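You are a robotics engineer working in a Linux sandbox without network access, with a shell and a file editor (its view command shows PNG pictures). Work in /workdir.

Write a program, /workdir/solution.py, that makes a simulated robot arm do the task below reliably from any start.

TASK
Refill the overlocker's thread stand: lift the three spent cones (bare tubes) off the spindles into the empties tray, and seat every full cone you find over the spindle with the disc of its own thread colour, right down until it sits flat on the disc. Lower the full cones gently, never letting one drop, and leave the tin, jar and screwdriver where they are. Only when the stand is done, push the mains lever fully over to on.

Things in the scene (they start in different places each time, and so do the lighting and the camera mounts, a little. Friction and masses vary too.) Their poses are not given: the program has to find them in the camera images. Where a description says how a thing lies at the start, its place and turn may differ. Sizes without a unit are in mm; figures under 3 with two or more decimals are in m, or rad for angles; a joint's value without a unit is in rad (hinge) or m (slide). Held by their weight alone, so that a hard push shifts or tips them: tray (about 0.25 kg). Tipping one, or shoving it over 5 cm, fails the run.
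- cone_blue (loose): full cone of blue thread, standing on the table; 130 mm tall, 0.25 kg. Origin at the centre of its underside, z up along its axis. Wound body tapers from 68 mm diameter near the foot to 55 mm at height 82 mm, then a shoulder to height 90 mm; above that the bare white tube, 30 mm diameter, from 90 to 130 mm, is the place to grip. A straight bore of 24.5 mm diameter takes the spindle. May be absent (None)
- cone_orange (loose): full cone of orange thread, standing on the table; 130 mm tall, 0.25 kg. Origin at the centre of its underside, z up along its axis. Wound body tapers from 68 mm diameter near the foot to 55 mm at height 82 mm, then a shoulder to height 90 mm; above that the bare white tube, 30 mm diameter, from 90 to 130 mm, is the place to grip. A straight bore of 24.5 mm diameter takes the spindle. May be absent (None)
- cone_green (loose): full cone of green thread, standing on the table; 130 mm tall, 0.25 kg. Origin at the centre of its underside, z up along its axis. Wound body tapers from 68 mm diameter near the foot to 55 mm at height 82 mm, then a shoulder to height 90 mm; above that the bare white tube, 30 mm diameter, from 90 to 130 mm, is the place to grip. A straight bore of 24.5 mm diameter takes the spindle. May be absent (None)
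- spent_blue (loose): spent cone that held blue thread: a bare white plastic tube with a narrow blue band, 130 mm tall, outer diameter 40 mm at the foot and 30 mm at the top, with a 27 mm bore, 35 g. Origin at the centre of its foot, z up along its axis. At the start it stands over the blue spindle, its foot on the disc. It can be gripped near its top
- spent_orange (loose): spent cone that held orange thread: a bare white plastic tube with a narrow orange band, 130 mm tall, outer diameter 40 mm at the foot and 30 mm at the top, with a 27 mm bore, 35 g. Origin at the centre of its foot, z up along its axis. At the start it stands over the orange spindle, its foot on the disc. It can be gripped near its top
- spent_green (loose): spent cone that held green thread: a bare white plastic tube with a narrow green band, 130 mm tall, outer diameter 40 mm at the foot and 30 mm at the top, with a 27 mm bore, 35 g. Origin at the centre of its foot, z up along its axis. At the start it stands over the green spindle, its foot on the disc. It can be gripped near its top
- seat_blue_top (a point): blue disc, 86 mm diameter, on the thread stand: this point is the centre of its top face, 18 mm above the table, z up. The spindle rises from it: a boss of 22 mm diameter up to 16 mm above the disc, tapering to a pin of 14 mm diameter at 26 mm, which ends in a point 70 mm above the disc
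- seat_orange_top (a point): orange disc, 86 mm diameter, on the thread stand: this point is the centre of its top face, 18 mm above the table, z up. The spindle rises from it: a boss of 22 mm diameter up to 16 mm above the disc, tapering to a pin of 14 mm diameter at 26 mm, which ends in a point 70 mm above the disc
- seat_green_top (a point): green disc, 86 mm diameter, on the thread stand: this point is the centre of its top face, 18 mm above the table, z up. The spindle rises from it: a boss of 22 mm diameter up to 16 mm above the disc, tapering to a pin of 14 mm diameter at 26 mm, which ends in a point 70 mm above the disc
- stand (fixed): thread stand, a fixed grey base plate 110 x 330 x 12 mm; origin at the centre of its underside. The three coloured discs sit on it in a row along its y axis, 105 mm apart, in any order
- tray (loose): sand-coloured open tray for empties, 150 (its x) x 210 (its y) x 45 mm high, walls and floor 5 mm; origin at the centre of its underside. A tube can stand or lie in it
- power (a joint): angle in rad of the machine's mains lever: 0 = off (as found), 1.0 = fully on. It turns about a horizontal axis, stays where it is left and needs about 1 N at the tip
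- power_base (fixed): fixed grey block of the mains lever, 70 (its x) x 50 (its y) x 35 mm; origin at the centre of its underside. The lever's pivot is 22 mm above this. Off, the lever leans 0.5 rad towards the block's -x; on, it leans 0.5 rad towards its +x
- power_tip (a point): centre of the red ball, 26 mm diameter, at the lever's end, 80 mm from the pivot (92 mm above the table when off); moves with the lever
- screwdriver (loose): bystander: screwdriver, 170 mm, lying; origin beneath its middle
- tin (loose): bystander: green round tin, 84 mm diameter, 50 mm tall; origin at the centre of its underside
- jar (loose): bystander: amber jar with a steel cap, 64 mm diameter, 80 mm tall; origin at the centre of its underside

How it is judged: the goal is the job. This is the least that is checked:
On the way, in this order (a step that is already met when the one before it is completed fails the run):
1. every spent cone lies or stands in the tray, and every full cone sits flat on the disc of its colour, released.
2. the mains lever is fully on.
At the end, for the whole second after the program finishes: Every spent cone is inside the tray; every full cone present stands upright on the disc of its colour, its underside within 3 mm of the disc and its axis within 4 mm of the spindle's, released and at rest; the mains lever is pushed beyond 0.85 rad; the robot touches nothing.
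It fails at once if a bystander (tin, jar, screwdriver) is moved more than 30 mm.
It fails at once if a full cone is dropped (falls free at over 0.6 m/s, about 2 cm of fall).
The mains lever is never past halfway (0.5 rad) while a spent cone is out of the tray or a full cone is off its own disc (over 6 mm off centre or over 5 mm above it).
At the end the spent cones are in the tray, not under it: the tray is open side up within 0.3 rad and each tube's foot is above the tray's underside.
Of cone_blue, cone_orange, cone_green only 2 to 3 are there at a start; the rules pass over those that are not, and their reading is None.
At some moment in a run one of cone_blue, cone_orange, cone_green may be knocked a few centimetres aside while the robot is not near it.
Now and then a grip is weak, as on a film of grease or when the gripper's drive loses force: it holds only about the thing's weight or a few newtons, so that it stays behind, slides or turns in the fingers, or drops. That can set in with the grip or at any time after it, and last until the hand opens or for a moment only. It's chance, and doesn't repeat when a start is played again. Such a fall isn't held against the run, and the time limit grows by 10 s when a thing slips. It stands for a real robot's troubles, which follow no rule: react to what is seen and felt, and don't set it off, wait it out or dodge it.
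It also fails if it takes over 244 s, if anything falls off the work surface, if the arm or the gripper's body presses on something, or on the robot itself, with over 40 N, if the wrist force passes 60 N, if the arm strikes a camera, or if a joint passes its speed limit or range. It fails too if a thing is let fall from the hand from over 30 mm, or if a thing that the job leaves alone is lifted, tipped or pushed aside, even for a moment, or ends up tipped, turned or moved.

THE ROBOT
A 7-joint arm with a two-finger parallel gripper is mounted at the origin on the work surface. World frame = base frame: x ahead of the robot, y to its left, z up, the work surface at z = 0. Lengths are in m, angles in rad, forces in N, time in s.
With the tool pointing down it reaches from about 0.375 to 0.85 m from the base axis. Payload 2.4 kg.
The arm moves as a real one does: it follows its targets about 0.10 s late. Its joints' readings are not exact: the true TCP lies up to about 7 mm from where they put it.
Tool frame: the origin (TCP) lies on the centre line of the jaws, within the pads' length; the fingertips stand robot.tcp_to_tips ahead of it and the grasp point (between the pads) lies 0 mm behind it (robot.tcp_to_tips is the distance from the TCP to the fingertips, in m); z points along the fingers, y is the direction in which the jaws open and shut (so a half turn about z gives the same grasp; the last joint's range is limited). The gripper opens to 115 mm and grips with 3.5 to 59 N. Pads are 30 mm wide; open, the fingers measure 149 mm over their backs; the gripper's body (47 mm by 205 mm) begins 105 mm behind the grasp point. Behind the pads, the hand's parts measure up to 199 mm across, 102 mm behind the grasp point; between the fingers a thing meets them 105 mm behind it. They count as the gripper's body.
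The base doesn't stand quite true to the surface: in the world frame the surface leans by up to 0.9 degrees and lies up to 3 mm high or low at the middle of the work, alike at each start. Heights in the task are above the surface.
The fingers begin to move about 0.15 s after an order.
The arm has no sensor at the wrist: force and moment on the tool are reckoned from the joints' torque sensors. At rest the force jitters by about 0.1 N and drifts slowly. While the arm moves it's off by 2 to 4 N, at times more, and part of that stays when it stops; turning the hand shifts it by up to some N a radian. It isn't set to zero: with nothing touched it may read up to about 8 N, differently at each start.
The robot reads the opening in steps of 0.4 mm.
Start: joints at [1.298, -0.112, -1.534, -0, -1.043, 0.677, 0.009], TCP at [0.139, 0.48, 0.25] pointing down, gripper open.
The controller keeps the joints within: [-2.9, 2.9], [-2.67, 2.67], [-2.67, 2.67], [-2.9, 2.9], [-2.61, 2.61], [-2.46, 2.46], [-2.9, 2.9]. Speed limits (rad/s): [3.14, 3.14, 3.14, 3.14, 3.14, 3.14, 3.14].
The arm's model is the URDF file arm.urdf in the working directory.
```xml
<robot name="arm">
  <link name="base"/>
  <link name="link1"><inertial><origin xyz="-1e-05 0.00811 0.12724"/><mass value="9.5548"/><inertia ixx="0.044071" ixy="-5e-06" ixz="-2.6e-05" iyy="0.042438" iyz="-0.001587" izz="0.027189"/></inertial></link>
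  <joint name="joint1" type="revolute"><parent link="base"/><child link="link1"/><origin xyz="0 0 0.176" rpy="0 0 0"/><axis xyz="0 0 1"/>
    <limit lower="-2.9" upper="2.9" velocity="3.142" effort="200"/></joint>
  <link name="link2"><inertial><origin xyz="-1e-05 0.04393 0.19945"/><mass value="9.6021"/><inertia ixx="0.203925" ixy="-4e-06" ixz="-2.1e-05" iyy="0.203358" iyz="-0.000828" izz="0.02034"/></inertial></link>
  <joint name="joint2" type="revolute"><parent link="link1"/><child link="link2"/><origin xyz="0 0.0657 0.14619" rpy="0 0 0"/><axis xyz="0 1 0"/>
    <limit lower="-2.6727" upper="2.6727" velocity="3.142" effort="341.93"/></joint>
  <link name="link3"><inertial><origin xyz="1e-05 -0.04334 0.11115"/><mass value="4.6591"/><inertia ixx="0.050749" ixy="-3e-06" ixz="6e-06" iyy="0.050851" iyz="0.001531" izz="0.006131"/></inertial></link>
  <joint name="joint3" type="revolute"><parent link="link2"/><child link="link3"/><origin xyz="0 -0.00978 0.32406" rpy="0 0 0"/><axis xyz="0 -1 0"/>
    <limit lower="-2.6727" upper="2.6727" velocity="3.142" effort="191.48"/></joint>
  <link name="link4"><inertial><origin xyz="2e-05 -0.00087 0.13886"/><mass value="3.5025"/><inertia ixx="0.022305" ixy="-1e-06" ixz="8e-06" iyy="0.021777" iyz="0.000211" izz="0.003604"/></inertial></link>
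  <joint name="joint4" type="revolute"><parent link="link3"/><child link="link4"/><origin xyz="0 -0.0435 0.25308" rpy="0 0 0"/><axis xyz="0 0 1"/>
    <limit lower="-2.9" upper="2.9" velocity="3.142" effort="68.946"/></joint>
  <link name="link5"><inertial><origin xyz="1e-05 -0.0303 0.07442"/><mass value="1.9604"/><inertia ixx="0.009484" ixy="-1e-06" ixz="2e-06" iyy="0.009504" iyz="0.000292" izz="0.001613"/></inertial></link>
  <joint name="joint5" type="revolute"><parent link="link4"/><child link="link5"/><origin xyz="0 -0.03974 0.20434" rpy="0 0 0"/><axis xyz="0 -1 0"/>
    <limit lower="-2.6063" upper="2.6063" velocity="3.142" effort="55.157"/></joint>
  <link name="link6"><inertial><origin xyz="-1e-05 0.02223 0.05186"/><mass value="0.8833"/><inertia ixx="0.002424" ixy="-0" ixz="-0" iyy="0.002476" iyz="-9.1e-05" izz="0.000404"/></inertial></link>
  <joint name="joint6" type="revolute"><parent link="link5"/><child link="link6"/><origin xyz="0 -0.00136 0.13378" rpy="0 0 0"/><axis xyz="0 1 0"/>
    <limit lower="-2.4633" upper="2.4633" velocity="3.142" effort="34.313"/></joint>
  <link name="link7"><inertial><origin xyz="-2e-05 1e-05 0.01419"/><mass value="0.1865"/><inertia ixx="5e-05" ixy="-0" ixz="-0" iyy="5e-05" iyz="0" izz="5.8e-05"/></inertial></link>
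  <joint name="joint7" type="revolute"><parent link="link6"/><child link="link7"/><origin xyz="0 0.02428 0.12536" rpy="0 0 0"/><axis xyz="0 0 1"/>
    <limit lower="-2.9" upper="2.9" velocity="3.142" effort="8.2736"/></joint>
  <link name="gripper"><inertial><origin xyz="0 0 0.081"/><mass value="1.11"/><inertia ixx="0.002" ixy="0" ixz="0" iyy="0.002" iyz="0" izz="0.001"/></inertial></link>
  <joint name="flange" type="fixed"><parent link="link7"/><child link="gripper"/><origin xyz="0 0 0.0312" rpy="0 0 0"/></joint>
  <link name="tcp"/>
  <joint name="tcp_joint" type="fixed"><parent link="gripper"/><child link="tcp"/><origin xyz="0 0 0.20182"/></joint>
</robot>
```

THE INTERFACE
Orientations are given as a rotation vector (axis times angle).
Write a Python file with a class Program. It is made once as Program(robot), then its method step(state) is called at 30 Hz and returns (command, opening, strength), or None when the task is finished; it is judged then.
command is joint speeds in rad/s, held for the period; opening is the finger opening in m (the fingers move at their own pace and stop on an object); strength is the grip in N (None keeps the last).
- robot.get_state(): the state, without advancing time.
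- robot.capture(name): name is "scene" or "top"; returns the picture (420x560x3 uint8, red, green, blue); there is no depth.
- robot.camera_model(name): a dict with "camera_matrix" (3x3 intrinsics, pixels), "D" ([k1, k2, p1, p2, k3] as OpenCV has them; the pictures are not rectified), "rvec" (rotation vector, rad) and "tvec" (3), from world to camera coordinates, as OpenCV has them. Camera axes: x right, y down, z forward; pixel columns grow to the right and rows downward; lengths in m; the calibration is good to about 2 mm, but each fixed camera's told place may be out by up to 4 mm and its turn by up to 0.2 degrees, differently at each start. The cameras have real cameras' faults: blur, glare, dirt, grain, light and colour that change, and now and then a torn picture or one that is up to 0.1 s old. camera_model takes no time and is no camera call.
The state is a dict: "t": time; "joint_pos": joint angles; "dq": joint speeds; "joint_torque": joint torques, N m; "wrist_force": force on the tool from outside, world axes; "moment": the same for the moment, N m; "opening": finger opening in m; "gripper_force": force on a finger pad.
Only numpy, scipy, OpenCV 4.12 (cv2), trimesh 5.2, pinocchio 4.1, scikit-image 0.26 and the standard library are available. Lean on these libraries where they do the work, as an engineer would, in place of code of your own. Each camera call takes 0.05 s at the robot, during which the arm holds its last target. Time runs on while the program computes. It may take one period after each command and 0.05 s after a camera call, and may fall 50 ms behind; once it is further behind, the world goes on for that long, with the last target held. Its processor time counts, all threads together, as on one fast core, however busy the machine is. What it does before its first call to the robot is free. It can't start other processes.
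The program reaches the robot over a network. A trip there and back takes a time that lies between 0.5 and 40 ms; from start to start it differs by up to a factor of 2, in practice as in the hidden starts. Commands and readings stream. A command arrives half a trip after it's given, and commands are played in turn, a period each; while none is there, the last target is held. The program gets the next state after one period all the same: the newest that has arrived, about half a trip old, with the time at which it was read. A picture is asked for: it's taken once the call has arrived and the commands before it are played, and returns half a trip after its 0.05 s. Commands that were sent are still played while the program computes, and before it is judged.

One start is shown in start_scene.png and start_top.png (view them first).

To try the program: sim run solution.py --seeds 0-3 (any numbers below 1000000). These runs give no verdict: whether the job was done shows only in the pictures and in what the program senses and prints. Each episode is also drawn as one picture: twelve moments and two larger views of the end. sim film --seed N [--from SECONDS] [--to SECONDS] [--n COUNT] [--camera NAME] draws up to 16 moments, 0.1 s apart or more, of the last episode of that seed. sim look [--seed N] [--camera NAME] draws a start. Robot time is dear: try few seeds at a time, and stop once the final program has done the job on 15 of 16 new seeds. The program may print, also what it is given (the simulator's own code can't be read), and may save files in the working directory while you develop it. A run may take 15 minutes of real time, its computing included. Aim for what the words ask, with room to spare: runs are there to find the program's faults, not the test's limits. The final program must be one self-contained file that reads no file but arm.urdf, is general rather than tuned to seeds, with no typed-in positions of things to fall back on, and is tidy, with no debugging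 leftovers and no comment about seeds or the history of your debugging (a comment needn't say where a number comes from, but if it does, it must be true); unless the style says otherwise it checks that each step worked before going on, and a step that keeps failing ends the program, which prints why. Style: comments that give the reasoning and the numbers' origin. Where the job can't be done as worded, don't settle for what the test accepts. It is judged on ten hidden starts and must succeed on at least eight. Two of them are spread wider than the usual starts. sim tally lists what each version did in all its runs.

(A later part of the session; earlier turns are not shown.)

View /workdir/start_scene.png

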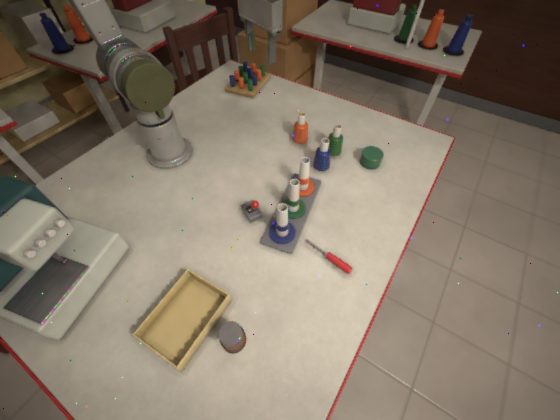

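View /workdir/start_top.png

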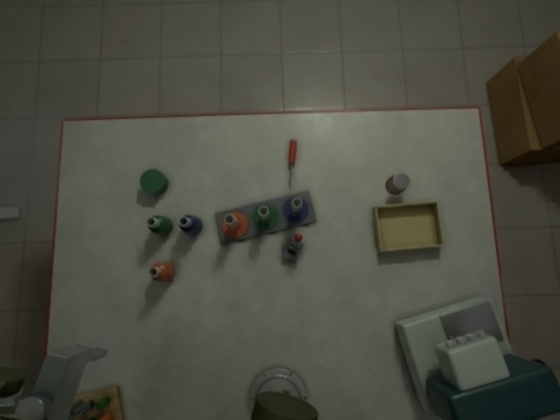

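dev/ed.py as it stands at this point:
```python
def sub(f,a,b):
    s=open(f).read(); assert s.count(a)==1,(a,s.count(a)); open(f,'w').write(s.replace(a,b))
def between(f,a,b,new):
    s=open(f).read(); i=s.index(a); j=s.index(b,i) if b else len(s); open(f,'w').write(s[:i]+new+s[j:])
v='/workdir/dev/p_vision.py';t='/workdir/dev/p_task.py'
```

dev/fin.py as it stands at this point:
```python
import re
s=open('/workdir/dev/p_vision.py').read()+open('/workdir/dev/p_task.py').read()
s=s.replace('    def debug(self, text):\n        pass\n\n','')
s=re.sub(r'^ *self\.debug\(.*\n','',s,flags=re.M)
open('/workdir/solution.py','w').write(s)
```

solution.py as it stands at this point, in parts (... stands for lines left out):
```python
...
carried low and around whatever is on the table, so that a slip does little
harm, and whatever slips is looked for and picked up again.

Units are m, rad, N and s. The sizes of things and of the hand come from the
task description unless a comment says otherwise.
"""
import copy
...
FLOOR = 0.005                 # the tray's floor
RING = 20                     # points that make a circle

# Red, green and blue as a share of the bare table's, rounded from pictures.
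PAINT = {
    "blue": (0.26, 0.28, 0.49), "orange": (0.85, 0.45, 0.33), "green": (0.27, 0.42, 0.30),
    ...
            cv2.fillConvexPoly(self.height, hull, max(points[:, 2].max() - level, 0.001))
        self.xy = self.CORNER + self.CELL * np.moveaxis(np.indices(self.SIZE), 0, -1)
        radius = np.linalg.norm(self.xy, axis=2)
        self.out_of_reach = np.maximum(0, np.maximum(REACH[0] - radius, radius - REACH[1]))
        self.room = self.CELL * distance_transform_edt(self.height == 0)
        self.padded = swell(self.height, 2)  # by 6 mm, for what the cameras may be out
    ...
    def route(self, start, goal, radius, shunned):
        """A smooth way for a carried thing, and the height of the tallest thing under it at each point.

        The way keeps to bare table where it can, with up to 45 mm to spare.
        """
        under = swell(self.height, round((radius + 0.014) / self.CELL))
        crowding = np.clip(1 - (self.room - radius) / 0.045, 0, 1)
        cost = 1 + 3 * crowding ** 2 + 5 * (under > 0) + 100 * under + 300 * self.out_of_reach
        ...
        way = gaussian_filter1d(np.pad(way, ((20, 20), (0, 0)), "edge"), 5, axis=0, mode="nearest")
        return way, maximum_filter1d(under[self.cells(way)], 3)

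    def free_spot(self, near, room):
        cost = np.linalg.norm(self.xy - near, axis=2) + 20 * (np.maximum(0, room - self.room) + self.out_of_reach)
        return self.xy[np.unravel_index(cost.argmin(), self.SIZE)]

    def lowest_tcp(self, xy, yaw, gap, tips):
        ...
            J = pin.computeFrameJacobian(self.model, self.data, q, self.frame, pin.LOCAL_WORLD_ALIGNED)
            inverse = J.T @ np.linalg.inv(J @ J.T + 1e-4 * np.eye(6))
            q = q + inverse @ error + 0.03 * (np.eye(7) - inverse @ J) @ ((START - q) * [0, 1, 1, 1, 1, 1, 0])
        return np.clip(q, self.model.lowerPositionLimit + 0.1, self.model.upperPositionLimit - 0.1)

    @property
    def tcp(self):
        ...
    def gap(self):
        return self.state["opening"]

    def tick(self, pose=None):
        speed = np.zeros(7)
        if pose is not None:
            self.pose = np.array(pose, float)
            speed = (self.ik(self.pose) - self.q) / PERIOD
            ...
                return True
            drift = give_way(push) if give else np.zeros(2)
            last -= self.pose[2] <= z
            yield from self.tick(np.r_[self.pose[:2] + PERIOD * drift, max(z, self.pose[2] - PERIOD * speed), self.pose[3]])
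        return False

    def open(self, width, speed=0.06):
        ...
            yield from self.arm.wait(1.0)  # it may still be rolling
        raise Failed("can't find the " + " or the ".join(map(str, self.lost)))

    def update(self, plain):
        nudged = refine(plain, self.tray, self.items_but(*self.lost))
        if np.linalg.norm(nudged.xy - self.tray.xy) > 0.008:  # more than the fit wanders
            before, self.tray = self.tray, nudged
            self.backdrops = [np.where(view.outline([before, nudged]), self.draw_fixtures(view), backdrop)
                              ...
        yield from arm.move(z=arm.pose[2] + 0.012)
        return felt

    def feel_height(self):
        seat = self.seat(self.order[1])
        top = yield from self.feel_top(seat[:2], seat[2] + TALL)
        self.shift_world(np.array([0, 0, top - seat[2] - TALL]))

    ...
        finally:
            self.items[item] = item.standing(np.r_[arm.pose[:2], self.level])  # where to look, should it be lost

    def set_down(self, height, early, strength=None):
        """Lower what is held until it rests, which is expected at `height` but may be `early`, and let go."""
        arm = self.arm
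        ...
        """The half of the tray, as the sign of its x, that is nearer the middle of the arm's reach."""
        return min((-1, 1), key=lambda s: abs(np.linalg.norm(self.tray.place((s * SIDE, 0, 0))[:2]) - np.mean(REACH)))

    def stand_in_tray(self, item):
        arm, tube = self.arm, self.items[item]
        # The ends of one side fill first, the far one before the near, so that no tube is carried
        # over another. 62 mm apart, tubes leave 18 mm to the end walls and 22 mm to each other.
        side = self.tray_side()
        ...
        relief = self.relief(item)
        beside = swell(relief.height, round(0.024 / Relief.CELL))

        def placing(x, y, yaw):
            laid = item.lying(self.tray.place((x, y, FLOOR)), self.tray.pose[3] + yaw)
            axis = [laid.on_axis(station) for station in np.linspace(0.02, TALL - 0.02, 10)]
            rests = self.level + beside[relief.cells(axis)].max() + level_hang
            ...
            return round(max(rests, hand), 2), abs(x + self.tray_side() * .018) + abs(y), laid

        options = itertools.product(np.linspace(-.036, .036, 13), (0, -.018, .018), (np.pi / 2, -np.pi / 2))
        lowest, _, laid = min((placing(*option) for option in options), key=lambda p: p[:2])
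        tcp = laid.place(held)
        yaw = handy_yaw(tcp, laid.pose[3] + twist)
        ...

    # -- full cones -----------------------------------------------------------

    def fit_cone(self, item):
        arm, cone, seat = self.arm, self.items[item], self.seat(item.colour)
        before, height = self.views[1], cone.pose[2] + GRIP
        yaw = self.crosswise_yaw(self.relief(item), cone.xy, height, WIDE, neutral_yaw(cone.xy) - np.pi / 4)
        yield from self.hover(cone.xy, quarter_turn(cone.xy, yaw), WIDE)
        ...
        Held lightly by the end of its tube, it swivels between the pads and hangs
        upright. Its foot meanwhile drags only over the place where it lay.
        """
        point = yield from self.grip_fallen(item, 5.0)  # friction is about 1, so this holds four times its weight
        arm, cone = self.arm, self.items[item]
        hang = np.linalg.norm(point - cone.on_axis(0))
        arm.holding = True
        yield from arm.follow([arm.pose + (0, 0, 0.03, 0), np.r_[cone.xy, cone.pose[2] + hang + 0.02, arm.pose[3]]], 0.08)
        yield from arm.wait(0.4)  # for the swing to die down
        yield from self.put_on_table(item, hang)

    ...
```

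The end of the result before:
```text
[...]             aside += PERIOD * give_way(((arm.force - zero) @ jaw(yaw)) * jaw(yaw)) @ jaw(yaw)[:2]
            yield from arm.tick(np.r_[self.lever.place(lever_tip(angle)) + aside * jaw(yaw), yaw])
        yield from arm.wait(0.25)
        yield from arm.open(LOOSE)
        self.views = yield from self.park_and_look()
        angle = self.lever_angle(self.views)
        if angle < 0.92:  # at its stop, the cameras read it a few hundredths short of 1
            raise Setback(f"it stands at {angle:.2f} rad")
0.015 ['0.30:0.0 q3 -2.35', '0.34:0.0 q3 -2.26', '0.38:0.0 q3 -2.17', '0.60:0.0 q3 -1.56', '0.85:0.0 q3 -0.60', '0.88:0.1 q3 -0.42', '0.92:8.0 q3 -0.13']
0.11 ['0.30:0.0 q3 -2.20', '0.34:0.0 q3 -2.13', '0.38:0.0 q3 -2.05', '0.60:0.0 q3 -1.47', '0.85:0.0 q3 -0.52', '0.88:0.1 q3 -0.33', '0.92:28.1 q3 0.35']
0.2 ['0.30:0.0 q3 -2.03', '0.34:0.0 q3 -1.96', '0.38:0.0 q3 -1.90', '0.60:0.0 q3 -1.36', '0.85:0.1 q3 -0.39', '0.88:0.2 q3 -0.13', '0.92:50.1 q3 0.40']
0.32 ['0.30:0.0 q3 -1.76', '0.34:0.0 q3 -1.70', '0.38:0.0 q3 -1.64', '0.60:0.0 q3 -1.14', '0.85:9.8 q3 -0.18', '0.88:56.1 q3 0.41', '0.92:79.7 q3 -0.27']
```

```bash
cd /workdir/dev; python3 - <<'E'
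from ed import *
sub(t,"def set_down(self, height, early, strength=None):","def set_down(self, height, early):")
sub(t,"lowest, _, laid = min((placing(*option) for option in options), key=lambda p: p[:2])","laid = min((placing(*option) for option in options), key=lambda p: p[:2])[2]")
sub(t,'''        def placing(x, y, yaw):
''','''        def placing(x, y, yaw):  # best where tube and hand get lowest, then on the side left free for it
''')
sub(t,"        return np.clip(q, self.model.lowerPositionLimit + 0.1, self.model.upperPositionLimit - 0.1)\n",'''            q[2] = min(q[2], -0.1)  # at the end of its reach the elbow must not flip through straight
        return np.clip(q, self.model.lowerPositionLimit + 0.1, self.model.upperPositionLimit - 0.1)
''')
sub(t,'''            yield from self.tick(np.r_[self.pose[:2] + PERIOD * drift, max(z, self.pose[2] - PERIOD * speed), self.pose[3]])
''','''            height = max(z, self.pose[2] - PERIOD * speed)
            yield from self.tick(np.r_[self.pose[:2] + PERIOD * drift, height, self.pose[3]])
''')
sub(t,'''        yield from arm.follow([arm.pose + (0, 0, 0.03, 0), np.r_[cone.xy, cone.pose[2] + hang + 0.02, arm.pose[3]]], 0.08)
''','''        hanging = np.r_[cone.xy, cone.pose[2] + hang + 0.02, arm.pose[3]]
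        yield from arm.follow([arm.pose + (0, 0, 0.03, 0), hanging], speed=0.08)
''')
sub(t,"# friction is about 1, so this holds four times its weight","# measured to hold 10 N, four times its weight")
sub(t,"radius - REACH[1]))","radius - REACH[1] + 0.02))  # less, with the hand raised")
sub(t,"        self.out_of_reach = np.maximum(0, np.maximum(REACH[0] - radius, radius - REACH[1] + 0.02))  # less, with the hand raised","        outer = REACH[1] - 0.02  # the reach is a little less with the hand raised\n        self.out_of_reach = np.maximum(0, np.maximum(REACH[0] - radius, radius - outer))")
sub(v,'''Units are m, rad, N and s. The sizes of things and of the hand come from the
task description unless a comment says otherwise.''','''Units are m, rad, N and s. The sizes of things and of the hand come from the
task description; details of shape that it doesn't give are judged from pictures.''')
sub(v,"rounded from pictures","estimated from pictures")
sub(t,'''        under = swell(self.height, round((radius + 0.014)''','''        under = swell(self.height, round((radius + 0.014)''')
sub(t,"The way keeps to bare table where it can, with up to 45 mm to spare.","Anything within 14 mm of its rim counts as under it. The way keeps to bare table\n        where it can, with up to 45 mm to spare, and else crosses what is lowest.")
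sub(t,"    def update(self, plain):\n","    def update(self, plain):\n        \"\"\"Bring the tray, which is loose, and the Items up to date; those not found stay lost.\"\"\"\n")
sub(t,"    def free_spot(self, near, room):\n","    def free_spot(self, near, room):\n        \"\"\"The nearest place in reach with nothing within `room` of it.\"\"\"\n")
sub(t,"    def stand_in_tray(self, item):\n","    def stand_in_tray(self, item):\n        \"\"\"Lift a standing tube and stand it on the tray's floor.\"\"\"\n")
sub(t,"    def fit_cone(self, item):\n","    def fit_cone(self, item):\n        \"\"\"Pick up a standing cone and lower it over its spindle until it is felt to rest on the disc.\"\"\"\n")
sub(t,"    def feel_height(self):\n","    def feel_height(self):\n        \"\"\"Learn the stand's height, as the arm reckons it, from the top of the middle tube.\"\"\"\n")
sub(t,"    def tick(self, pose=None):\n","    def tick(self, pose=None):\n        \"\"\"One period: head for the pose, or hold still, and notice if what is held has gone.\"\"\"\n")
E
python3 fin.py; cd ..; wc -l solution.py; awk 'length>120{print FILENAME": "FNR}' solution.py; grep -n "^def \|^class \|    def " solution.py | awk '{print $2,$3}' | sort | uniq -d; grep -n "debug\|seed" solution.py; time sim run solution.py --seeds 100-105
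```

```text
1392 solution.py
def __init__(self,
def cost(change):
seed 100: ran (129.94 s, 12.34 s of it while the program computed)
  peaks (forces smoothed over 0.04 s; joint_speed as a share of its limit): {'wrist_N': 9.92, 'joint_speed': 0.56}
  printed:
      5.6 s: discs: green, blue, orange; full cones: blue, orange, green
    116.5 s: green full cone: it seems to have moved
    128.6 s: giving up: can't find the green full cone
seed 101: ran (137.87 s, 8.43 s of it while the program computed)
  peaks (forces smoothed over 0.04 s; joint_speed as a share of its limit): {'wrist_N': 11.97, 'joint_speed': 0.63}
  printed:
      6.0 s: discs: green, blue, orange; full cones: blue, orange, green
    125.0 s: the stand is done
    136.6 s: the machine is on
seed 102: ran (116.0 s, 7.12 s of it while the program computed)
  peaks (forces smoothed over 0.04 s; joint_speed as a share of its limit): {'wrist_N': 12.83, 'joint_speed': 0.64}
  printed:
      5.8 s: discs: orange, blue, green; full cones: orange, green
    102.4 s: the stand is done
    114.7 s: the machine is on
seed 103: ran (118.29 s, 7.02 s of it while the program computed)
  peaks (forces smoothed over 0.04 s; joint_speed as a share of its limit): {'wrist_N': 13.28, 'joint_speed': 0.56}
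  printed:
      5.7 s: discs: green, blue, orange; full cones: blue, green
    104.6 s: the stand is done
    117.0 s: the machine is on
seed 104: ran (150.42 s, 9.49 s of it while the program computed)
  peaks (forces smoothed over 0.04 s; joint_speed as a share of its limit): {'wrist_N': 11.96, 'joint_speed': 0.56}
  printed:
      6.6 s: discs: blue, green, orange; full cones: blue, orange, green
    137.4 s: the stand is done
    149.1 s: the machine is on
seed 105: ran (165.53 s, 9.11 s of it while the program computed)
  peaks (forces smoothed over 0.04 s; joint_speed as a share of its limit): {'wrist_N': 11.58, 'joint_speed': 0.56}
  printed:
      5.3 s: discs: orange, blue, green; full cones: blue, orange, green
     15.5 s: orange spent cone: it slipped out of the fingers
    119.2 s: orange full cone: it slipped out of the fingers
    152.8 s: the stand is done
    164.2 s: the machine is on
seed 100 drawn, picture: /workdir/pics/film_57_100.png
seed 101 drawn, picture: /workdir/pics/film_57_101.png
seed 102 drawn, picture: /workdir/pics/film_57_102.png
seed 103 drawn, picture: /workdir/pics/film_57_103.png
seed 104 drawn, picture: /workdir/pics/film_57_104.png
seed 105 drawn, picture: /workdir/pics/film_57_105.png
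6 run

real	8m29.756s
user	0m0.064s
sys	0m0.019s
```

View /workdir/pics/film_57_100.png

```bash
cd /workdir; ls; ls pics | tail -20; cat dev/p_vision.py
```

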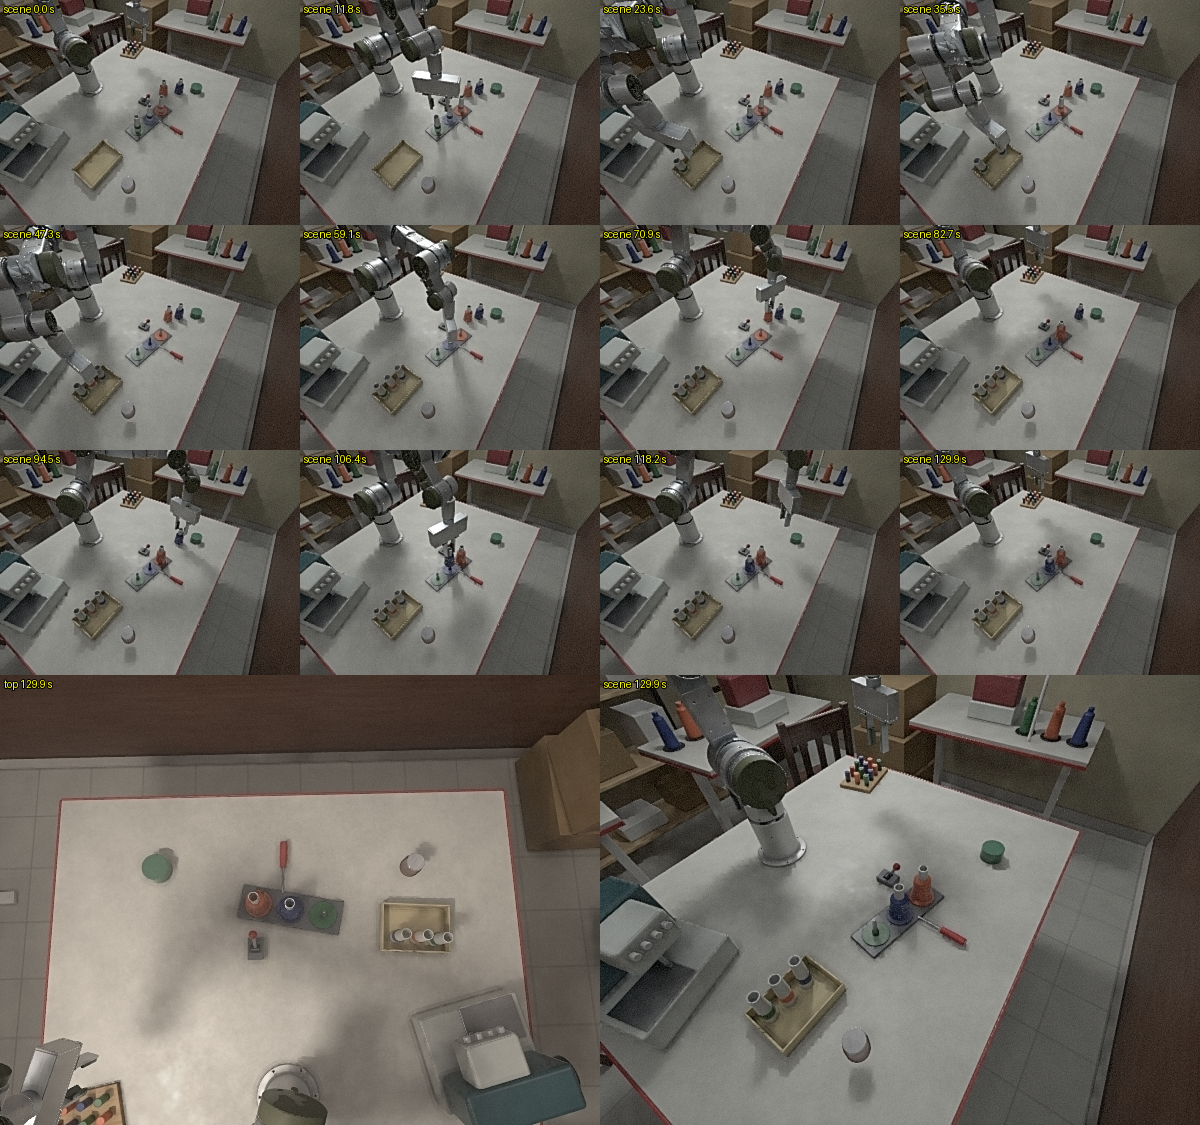

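```text
arm.urdf
data
dev
pics
solution.py
start_scene.png
start_top.png
film_51_11.png
film_51_12.png
film_57_100.png
film_57_101.png
film_57_102.png
film_57_103.png
film_57_104.png
film_57_105.png
look_1.png
m_scene0.png
m_scene1.png
m_top0.png
m_top1.png
part_0_3.png
part_1_3.png
part_2_3.png
part_3_0.png
part_4_8.png
z0.png
z1.png
"""Refill the overlocker's thread stand, then switch the machine on.

The cameras find things by comparing pictures with drawn models. Cameras and
arm each err by several millimetres, so touch ties the two together: the
fingertips feel the height of a tube and the place of a spindle. Things are
carried low and around whatever is on the table, so that a slip does little
harm, and whatever slips is looked for and picked up again.

Units are m, rad, N and s. The sizes of things and of the hand come from the
task description; details of shape that it doesn't give are judged from pictures.
"""
import copy
import itertools
from collections import Counter, namedtuple
from dataclasses import dataclass, replace

import cv2
import numpy as np
import pinocchio as pin
from scipy.ndimage import distance_transform_edt, gaussian_filter1d, maximum_filter1d
from scipy.optimize import minimize
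from skimage.graph import route_through_array

# ---------------------------------------------------------------------------
# Models. A shape is a list of convex parts, (paint, points), drawn in order.
# ---------------------------------------------------------------------------

COLOURS = ("blue", "orange", "green")
SEATS = (-0.105, 0.0, 0.105)  # discs along the stand's y axis
DISC = 0.018                  # height of a disc's top face
SPINDLE = 0.070               # spindle above the disc
PIN = 0.014                   # diameter of the spindle's pin
TALL = 0.130                  # cones, full or spent
BAND = 0.035                  # middle of a spent cone's 20 mm band, read from pictures
FLOOR = 0.005                 # the tray's floor
RING = 20                     # points that make a circle

# Red, green and blue as a share of the bare table's, estimated from pictures.
PAINT = {
    "blue": (0.26, 0.28, 0.49), "orange": (0.85, 0.45, 0.33), "green": (0.27, 0.42, 0.30),
    "white": (0.82, 0.82, 0.81), "bore": (0.45, 0.45, 0.45), "grey": (0.48, 0.48, 0.50),
    "black": (0.22, 0.22, 0.22), "red": (0.73, 0.30, 0.30), "tin": (0.36, 0.55, 0.45),
    "wall": (0.63, 0.56, 0.41), "rim": (0.85, 0.78, 0.60), "floor": (0.89, 0.82, 0.63),
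    "amber": (0.55, 0.45, 0.40), "steel": (0.80, 0.80, 0.85),
}


def turn(yaw):
    return pin.rpy.rpyToMatrix(0.0, 0.0, float(yaw))


def turns(count, span=2 * np.pi):
    return (np.arange(count) - count // 2) * span / count


def lathe(*profile, at=(0, 0, 0)):
    """Points on rings, each given as (radius, height)."""
    a = turns(RING)
    return np.vstack([np.c_[r * np.cos(a), r * np.sin(a), np.full(len(a), z)] for r, z in profile]) + at


def box(xs, ys, zs):
    return np.array(list(itertools.product(xs, ys, zs)), float)


def ball(radius, at):
    return lathe(*[(radius * np.cos(a), radius * np.sin(a)) for a in np.linspace(-1.3, 1.3, 7)], at=at)


def cone_shape(colour):
    return [("white", lathe((.029, 0))),  # the underside, which shows once it has fallen over
            (colour, lathe((.034, 0), (.034, .006), (.0275, .082), (.018, .090))),
            ("white", lathe((.015, .090), (.015, TALL))),
            ("bore", lathe((.012, TALL)))]


def tube_shape(colour):
    return [("white", lathe((.020, 0), (.019, BAND - .01))),
            (colour, lathe((.019, BAND - .01), (.0185, BAND + .01))),
            ("white", lathe((.018, BAND + .01), (.015, TALL))),
            ("bore", lathe((.013, TALL)))]


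def spindle_shape():
    return [("grey", lathe((.011, 0), (.011, .016), (.007, .026))),
            ("grey", lathe((.007, .026), (.007, .060), (0, SPINDLE)))]


def stand_shape(order, with_tubes):
    parts = [("grey", box((-.055, .055), (-.165, .165), (0, .012)))]
    parts += [(colour, lathe((.043, .012), (.043, DISC), at=(0, y, 0))) for colour, y in zip(order, SEATS)]
    for colour, y in reversed(list(zip(order, SEATS))):  # the scene camera's far end first
        upright = tube_shape(colour) if with_tubes else spindle_shape()
        parts += [(paint, points + (0, y, DISC)) for paint, points in upright]
    return parts


def tray_shape():
    sides = [((-.075, -.070), (-.105, .105)), ((.070, .075), (-.105, .105)),
             ((-.075, .075), (-.105, -.100)), ((-.075, .075), (.100, .105))]
    return ([("floor", box((-.07, .07), (-.1, .1), (FLOOR,)))]
            + [("wall", box(x, y, (0, .045))) for x, y in sides]
            + [("rim", box(x, y, (.045,))) for x, y in sides])


def lever_tip(angle):
    return np.array([.080 * np.sin(angle - .5), 0, .022 + .080 * np.cos(angle - .5)])


def lever_shape(angle):
    # In pictures the block ends at the pivot's height, with a dark hub on top.
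    tip = lever_tip(angle)
    return [("grey", box((-.035, .035), (-.025, .025), (0, .022))),
            ("black", box((-.007, .007), (-.015, .015), (.022, .032))),
            ("grey", np.vstack([ball(.004, tip), ball(.004, (tip[0] * .2, 0, .036))])),
            ("red", ball(.013, tip))]


def tin_shape():
    return [("green", lathe((.042, 0), (.042, .050))), ("tin", lathe((.042, .050)))]


def jar_shape():
    return [("amber", lathe((.032, 0), (.032, .070))), ("steel", lathe((.032, .070), (.032, .080)))]


def screwdriver_shape():
    return [("grey", box((-.085, 0), (-.003, .003), (.008, .014))),
            ("red", np.vstack([ball(.012, (.010, 0, .012)), ball(.012, (.075, 0, .012))]))]


# `radius` is the foot's; `taper` is how far the axis dips when the thing lies on its side;
# `mark` is the middle of its coloured part, from the foot.
Kind = namedtuple("Kind", "name shape radius taper mark")
TUBE = Kind("spent cone", tube_shape, 0.020, 5 / 130, BAND)
CONE = Kind("full cone", cone_shape, 0.034, 6.5 / 76, 0.045)


class Item(namedtuple("Item", "kind colour")):
    """One of the things to be moved."""

    def __str__(self):
        return f"{self.colour} {self.kind.name}"

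    def standing(self, position):
        return Thing(self.kind.shape(self.colour), np.r_[position, 0.0])

    def lean(self, thing):
        return np.arcsin(np.clip((thing.on_axis(TALL) - thing.on_axis(0))[2] / TALL, -1, 1)) + self.kind.taper

    def lying(self, position, yaw, lean=0.0):
        """On its side with its middle over `position`; `lean` raises its top, or its foot, off the ground."""
        tipped = pin.rpy.rpyToMatrix(0.0, np.pi / 2 + self.kind.taper - lean, 0.0)
        shape = [(paint, (points - (0, 0, TALL / 2)) @ tipped.T) for paint, points in self.kind.shape(self.colour)]
        lowest = min(points[:, 2].min() for _, points in shape)
        shape = [(paint, points - (0, 0, lowest)) for paint, points in shape]
        return Thing(shape, np.r_[position, yaw], has_yaw=True, fallen=True)


@dataclass(eq=False)
class Thing:
    """A shape at a pose (x, y, z, yaw), and how well the pictures agree with it."""
    shape: list
    pose: np.ndarray
    has_yaw: bool = False  # False for what is round
    fallen: bool = False
    score: float = 0.0

    @property
    def xy(self):
        return self.pose[:2]

    def place(self, local):
        return np.asarray(local) @ turn(self.pose[3]).T + self.pose[:3]

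    def local(self, points):
        return (np.asarray(points) - self.pose[:3]) @ turn(self.pose[3])

    def parts(self):
        rotation = turn(self.pose[3]).T
        return [(paint, points @ rotation + self.pose[:3]) for paint, points in self.shape]

    def points(self):
        return np.vstack([points for _, points in self.parts()])

    def on_axis(self, station):
        """The point of a cone's axis that is `station` from its foot."""
        foot, top = self.shape[0][1][:RING].mean(0), self.shape[-1][1].mean(0)
        return self.place(foot + (top - foot) * station / TALL)

    def moved(self, change):
        return replace(self, pose=self.pose + change)

    def distance(self, xy):
        """From a point on the table to the footprint; negative inside it."""
        footprint = cv2.convexHull(self.points()[:, :2].astype(np.float32))
        return -cv2.pointPolygonTest(footprint, (float(xy[0]), float(xy[1])), True)


# ---------------------------------------------------------------------------
# Vision
# ---------------------------------------------------------------------------

REACH = (0.375, 0.85)                     # of the arm, hand pointing down
WORKSPACE = ((0.22, 0.94), (-0.68, 0.68))  # searched: the reach ahead of the base, and a little more
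PIXEL = 0.0033                            # on the table in the top camera: 1.24 m / 373 px


def relative_to_table(picture):
    """Divide out the light: the bare table becomes (1, 1, 1) everywhere.

    Wide medians give a rough table. It is sharpened by averaging only the
    pixels that are about as grey and as bright as that.
    """
    picture = picture.astype(np.float32) + 2
    small = cv2.resize(picture, None, fx=.25, fy=.25, interpolation=cv2.INTER_AREA)
    light = small.mean(2, keepdims=True)
    tint = cv2.medianBlur(np.clip(128 * small / light, 0, 255).astype(np.uint8), 61) / np.float32(128)
    table = rough = tint * cv2.medianBlur(np.clip(light, 1, 255).astype(np.uint8), 31)[..., None]
    for _ in range(2):
        ratio = small / table
        light = ratio.mean(2)
        bare = (np.ptp(ratio, axis=2) < 0.09 * light) & (light > 0.72) & (light < 1.5)
        weight = cv2.erode(bare.astype(np.float32), np.ones((3, 3), np.uint8))
        total, count = 0.0005 * rough, 0.0005
        for sigma, share in ((3, 1), (8, .05)):
            total = total + share * cv2.GaussianBlur(small * weight[..., None], (0, 0), sigma)
            count = count + share * cv2.GaussianBlur(weight, (0, 0), sigma)[..., None]
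        table = total / count
    return picture / cv2.resize(table, picture.shape[1::-1])


def features(relative):
    """Brightness and two colour axes, all zero on bare table.

    Brightness counts for little, because shadows change it and leave the colour alone.
    """
    relative = np.minimum(np.asarray(relative, np.float32), 1.4)
    light = relative.mean(-1)
    r, g, b = np.moveaxis(relative, -1, 0) / (light + 0.35)
    return np.stack([0.3 * (light - 1), (r - g) / 2 ** .5, (r + g - 2 * b) / 6 ** .5], -1).astype(np.float32)


def correlation(a, b):
    a, b = a - a.mean(0), b - b.mean(0)
    return float((a * b).sum() / (np.linalg.norm(a) * np.linalg.norm(b) + 1e-6))


def swell(mask, radius):
    kernel = cv2.getStructuringElement(cv2.MORPH_ELLIPSE, (2 * radius + 1,) * 2)
    return cv2.dilate(mask.astype(np.float32), kernel)


class View:
    """One camera's picture, and the means to compare drawn things with it.

    Things are drawn over `backdrop`, what the camera would see without them.
    """
    FINE = 4  # drawn this much finer than the picture, for fits to a fraction of a pixel

    def __init__(self, model, pictures, shift):
        self.K = np.array(model["camera_matrix"])
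        self.R = cv2.Rodrigues(np.array(model["rvec"]))[0]
        self.centre = shift - self.R.T @ np.array(model["tvec"])
        picture = np.median(pictures, axis=0).astype(np.uint8)  # outvotes a torn picture
        self.features = features(relative_to_table(cv2.undistort(picture, self.K, np.array(model["D"]))))
        self.backdrop = np.zeros_like(self.features)

    def against(self, backdrop):
        view = copy.copy(self)
        view.backdrop = backdrop
        return view

    def project(self, points):
        p = (np.asarray(points) - self.centre) @ (self.K @ self.R).T
        return p[..., :2] / p[..., 2:]

    def ground(self, pixel, z):
        ray = self.R.T @ np.linalg.solve(self.K, [*pixel, 1.0])
        return (self.centre + ray * (z - self.centre[2]) / ray[2])[:2]

    def window(self, thing, margin):
        """The rows and columns around a thing."""
        pixels = self.project(thing.points())
        size = self.features.shape[1::-1]
        lo = np.clip(np.floor(pixels.min(0)) - margin, 0, np.subtract(size, 2)).astype(int)
        hi = np.clip(np.ceil(pixels.max(0)) + margin + 1, lo + 2, size).astype(int)
        return slice(lo[1], hi[1]), slice(lo[0], hi[0])

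    def render(self, thing, window):
        """The share of each pixel that each paint covers, and the paints' features."""
        rows, columns = window
        corner, size = (columns.start, rows.start), (columns.stop - columns.start, rows.stop - rows.start)
        names = list(dict.fromkeys(paint for paint, _ in thing.shape))
        label = np.zeros((size[1] * self.FINE, size[0] * self.FINE), np.uint8)
        parts = thing.parts()
        if thing.fallen:  # either end may be the nearer one
            parts.sort(key=lambda part: -np.linalg.norm(part[1].mean(0) - self.centre))
        for paint, points in parts:
            pixels = ((self.project(points) - corner + .5) * self.FINE - .5) * 16
            cv2.fillConvexPoly(label, cv2.convexHull(pixels.astype(np.int32)), names.index(paint) + 1, shift=4)
        cover = np.dstack([cv2.resize((label == k + 1).astype(np.float32), size, interpolation=cv2.INTER_AREA)
                           for k in range(len(names))])
        cover = cv2.GaussianBlur(cover, (5, 5), 0.8).reshape(size[1], size[0], -1)  # the lens's blur
        return cover, features([PAINT[name] for name in names])

    def seen(self, window):
        return self.features[window] - self.backdrop[window]

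    def drawn(self, thing, window):
        """What the thing would add to the backdrop."""
        cover, paints = self.render(thing, window)
        return cover @ paints - cover.sum(2, keepdims=True) * self.backdrop[window]

    def outline(self, things):
        """The pixels that things cover, with two to spare."""
        mask = np.zeros(self.features.shape[:2], bool)
        for thing in things:
            window = self.window(thing, 2)
            mask[window] |= self.render(thing, window)[0].sum(2) > .15
        return swell(mask, 2)[..., None] > 0

    def patch(self, thing, others):
        """The pixels on and just around a thing that no other thing spoils."""
        window = self.window(thing, 5)
        own = self.render(thing, window)[0].sum(2) > .3
        mask = swell(own, 3) > 0
        for other in others:
            if all(a.start < b.stop and b.start < a.stop for a, b in zip(window, self.window(other, 1))):
                taken = self.render(other, window)[0].sum(2) > .15
                in_front = np.linalg.norm(other.xy - self.centre[:2]) < np.linalg.norm(thing.xy - self.centre[:2])
                mask &= ~(taken if in_front else taken & ~own)
        return window, mask

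    def likeness(self, thing, others=()):
        """Up to 1. Half is for the right colours, half for the outline alone, which tinted glare can't spoil."""
        window, mask = patch = self.patch(thing, others)
        seen = self.seen(window)[mask]
        if len(seen) < 30:  # too few pixels to tell
            return 0.0
        explained = 1 - self.misfit(thing, patch) / (np.square(seen - seen.mean(0)).sum() + 1e-6)
        return (correlation(seen, self.drawn(thing, window)[mask]) + max(explained, 0)) / 2

    def misfit(self, thing, patch):
        """What is left unexplained when each part may take any colour, so that glare doesn't pull a fit."""
        window, mask = patch
        cover = self.render(thing, window)[0][mask]
        free = 1 - cover.sum(1, keepdims=True)
        seen, cover = self.features[window][mask] - free * self.backdrop[window][mask], np.c_[cover, free]
        paints = np.linalg.solve(cover.T @ cover + np.eye(cover.shape[1]), cover.T @ seen)
        return np.square(seen - cover @ paints).sum() + 1e-6

    def slide(self, thing, reach, keep=1, matcher=None):
        """The best matches within `reach` of where the thing is put."""
        inner, outer = self.window(thing, 4), self.window(thing, 4 + int(reach / PIXEL))
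        if matcher:
            match = matcher(inner, outer)
        else:
            match = cv2.matchTemplate(self.seen(outer), self.drawn(thing, inner), cv2.TM_CCOEFF_NORMED)
        middle = thing.place(thing.shape[0][1].mean(0))
        origin = self.project(middle) + (outer[1].start - inner[1].start, outer[0].start - inner[0].start)
        hits = []
        for _ in range(keep):
            _, score, _, where = cv2.minMaxLoc(match)
            shift = self.ground(origin + where, middle[2]) - middle[:2]
            hits.append(replace(thing.moved(np.r_[shift, 0, 0]), score=score))
            cv2.circle(match, where, 10, float(match.min()), -1)
        return hits


def rate(views, thing, others=()):
    return replace(thing, score=float(np.mean([view.likeness(thing, others) for view in views])))


def best_first(things):
    return sorted(things, key=lambda thing: -thing.score)


def refine(views, thing, others=()):
    """Fit a pose to the views. Two views also give the height, held loosely near its first guess."""
    size = np.ptp(thing.points()[:, :2], axis=0).max()
    units = np.diag([.001, .001, .001, .002 / size])[[True, True, len(views) > 1, thing.has_yaw]]
    height = thing.pose[2]

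    def cost(change):
        trial = thing.moved(change @ units)
        misfit = sum(np.log(view.misfit(trial, patch)) for view, patch in zip(views, patches))
        return misfit + 0.03 * ((trial.pose[2] - height) / .005) ** 2

    for step in (4, 1.5):  # each unit moves the outline by about 1 mm
        patches = [view.patch(thing, others) for view in views]
        start = np.vstack([np.zeros(len(units)), step * np.eye(len(units))])
        options = dict(initial_simplex=start, xatol=.12 * step, fatol=np.inf, maxfev=80)
        thing = thing.moved(minimize(cost, start[0], method="Nelder-Mead", options=options).x @ units)
    return rate(views, thing, others)


def in_workspace(xy):
    return all(lo < value < hi for value, (lo, hi) in zip(xy, WORKSPACE))


def tiling(*counts):
    """Places spread over the workspace, and the reach from each that covers it all."""
    centres = [np.linspace(lo, hi, 2 * n + 1)[1::2] for (lo, hi), n in zip(WORKSPACE, counts)]
    reach = max((hi - lo) / n for (lo, hi), n in zip(WORKSPACE, counts)) / 2 + 2 * PIXEL
    return list(itertools.product(*centres)), reach


def search(views, guesses, reach, others=(), tries=2):
    """Slide each guess over the top view, then fit the likeliest to all views; best first."""
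    top = views[0]
    # Things don't overlap, so a hit's middle is at least half its width, less 8 mm of error, from any other.
    apart = np.ptp(np.vstack([points for _, points in guesses[0].shape])[:, :2], axis=0).min() / 2 - .008
    distinct = []
    for hit in best_first(hit for guess in guesses for hit in top.slide(guess, reach, keep=2))[:100]:
        repeated = any(np.linalg.norm(hit.xy - seen.xy) < .025 for seen in distinct)
        if in_workspace(hit.xy) and not repeated and all(other.distance(hit.xy) > apart for other in others):
            distinct.append(hit)
    rated = []
    for hit in distinct[:tries + 3]:
        nudges = (0, -.09, .09, -.18, .18) if hit.has_yaw else (0,)
        hit = best_first(top.slide(hit.moved((0, 0, 0, nudge)), .02)[0] for nudge in nudges)[0]
        rated.append(rate(views, hit, others))
    return best_first(refine(views, hit, others) for hit in best_first(rated)[:tries])


def search_table(views, shapes, yaws=(0,), tiles=(3, 6), others=(), tries=2):
    """Search the whole workspace. Tall, thin things need more tiles, as their look changes with their place."""
    places, reach = tiling(*tiles)
    guesses = [Thing(shape, np.array([*xy, 0, yaw]), has_yaw=len(yaws) > 1)
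               for shape, xy, yaw in itertools.product(shapes, places, yaws)]
    return search(views, guesses, reach, others, tries)


def sort_out(views, shapes, others):
    """Give each name a place of its own, clearest first, so that the tin can't pass for a green cone."""
    hits = [(name, hit) for name, shape in shapes.items()
            for hit in search_table(views, [shape], others=others, tries=3)]
    found = {}
    while hits:
        winner, thing = max(hits, key=lambda pair: pair[1].score)
        found[winner] = thing
        hits = [(name, rate(views, hit, [*others, *found.values()])) for name, hit in hits
                if name != winner and thing.distance(hit.xy) > .02]
    return found


class Tracker:
    """Finds an Item that may have fallen, in any posture.

    A white tube hardly differs from the table on average, so this doesn't fit
    colours. Each pixel votes instead, for or against showing the Item's thread
    colour or its white, by its hue and by whether it has changed. Votes add up,
    so that standing, lying and leaning can be compared.
    """

    def __init__(self, item, views, bare, others, ground):
        """`bare` is each view's drawing of the fixtures; `ground` is the Relief without the Item."""
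        self.item, self.views, self.ground = item, views, ground
        self.votes = [self.poll(view, drawn, others) for view, drawn in zip(views, bare)]

    def poll(self, view, drawn, others):
        seen, first, drawn = (cv2.GaussianBlur(f, (3, 3), 0.6) for f in (view.features, view.backdrop, drawn))
        # Against the first picture and against the drawn fixtures: a shadow that has gone is no change.
        change = np.minimum(np.linalg.norm(seen - first, axis=2), np.linalg.norm(seen - drawn, axis=2))
        changed = np.clip((change - 0.012) / 0.025, 0, 1)  # from a twenty-fifth to an eighth of the table's brightness
        # Much of a tube can be just as bright as the table, but never far from a flank that isn't.
        near = swell(cv2.blur(changed, (3, 3)), 4)

        def off(picture, paint, strength=0.75):  # glare and blur leave colours weaker than the paint's
            return np.linalg.norm(picture[..., 1:] - strength * features(PAINT[paint])[1:], axis=2)

        def hue(picture):
            rivals = [off(picture, paint) for paint in (*COLOURS, "white") if paint != self.item.colour]
            margin = np.min([*rivals, off(picture, "wall", 1)], axis=0) - off(picture, self.item.colour)
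            return np.clip(margin / 0.05, -1, 1)

        match = hue(seen)
        weight = 3 if self.item.kind is TUBE else 1  # a tube's band is small, but only it tells tubes apart
        coloured = weight * np.where(match > 0, changed * match * (hue(drawn) <= 0), 0.5 * match)  # discs don't vote
        neutral = np.clip((0.09 - off(seen, "white")) / 0.04, -1, 1)
        lit = np.clip(1 + 10 * (seen - first)[..., 0], 0.2, 1)  # what has darkened may be only a shadow
        white = np.where(neutral > 0, neutral * (0.6 * changed * lit + 0.4 * near) - (1 - near), neutral)
        return (np.dstack([white, coloured]) * ~view.outline(others)).astype(np.float32)

    def stencil(self, view, thing, window):
        """The pixels' shares of white and of colour."""
        shape = [("white" if paint == "bore" else paint, points) for paint, points in thing.shape]
        return view.render(replace(thing, shape=shape), window)[0]

    def rate(self, thing):
        coloured = white = 0.0
        for view, votes in zip(self.views, self.votes):
            window = view.window(thing, 2)
            share = (self.stencil(view, thing, window) * votes[window]).sum((0, 1))
            white, coloured = white + share[0], coloured + share[1]
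        # A long shadow passes for a lying tube but for the band. A standing tube's band may be hidden.
        trust = np.clip(0.25 + coloured / 100, 0.25, 1) if white > 0 and thing.fallen else 1
        return replace(thing, score=float(coloured + trust * white))

    def peaks(self, guess, reach):
        top = self.views[0]
        return top.slide(guess, reach, 2, lambda inner, outer: cv2.matchTemplate(
            self.votes[0][outer], self.stencil(top, guess, inner), cv2.TM_CCORR))

    def fit(self, thing):
        """Adjust place and turn, and height and lean too if there is anything to lean on."""
        axis = [thing.on_axis(station) for station in np.linspace(0, TALL, 20)]
        propped = thing.fallen and self.ground.padded[self.ground.cells(axis)].max() > 2 * FLOOR
        lean = self.item.lean(thing) if propped else 0.0

        def posed(change):  # in steps of 4 mm and 0.1 rad
            x, y, yaw, z, rise = np.r_[change, 0, 0, 0][:5]
            position = thing.pose[:3] + 0.004 * np.array([x, y, z])
            if thing.fallen:
                return self.item.lying(position, thing.pose[3] + 0.1 * yaw, lean + 0.1 * rise)
            return self.item.standing(position)

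        def cost(change):  # 4 votes keep it from floating a step
            return 4 * np.square(change[3:4]).sum() - self.rate(posed(change)).score

        n = 5 if propped else 3 if thing.fallen else 2
        start = np.vstack([np.zeros(n), 1.5 * np.eye(n)])
        options = dict(initial_simplex=start, xatol=.15, fatol=np.inf, maxfev=150)
        return self.rate(posed(minimize(cost, start[0], method="Nelder-Mead", options=options).x))

    def find(self, last, seats, grounded):
        """Poses, best first: upright near where it was last or over a spindle, or fallen anywhere."""
        def likeliest(hits, keep):
            hits = [self.rate(grounded(hit)) for hit in hits if in_workspace(hit.xy)]
            distinct = []
            for hit in best_first(hits):
                if all(np.linalg.norm(hit.on_axis(TALL) - seen.on_axis(TALL)) > .035 for seen in distinct):
                    distinct.append(hit)
            return distinct[:keep]

        upright = self.peaks(self.item.standing((*last, 0)), 0.15)
        (middle,), reach = tiling(1, 1)
        flat = [hit for yaw in turns(24) for hit in self.peaks(self.item.lying((*middle, 0), yaw), reach)]
        fallen = [self.item.lying(hit.pose[:3], hit.pose[3], lean) for hit in flat for lean in (0, -.5, .5)]
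        fits = [self.fit(hit) for hit in likeliest(upright, 2) + likeliest(fallen, 4)]
        return best_first(fits + [self.rate(self.item.standing(seat)) for seat in seats])
```

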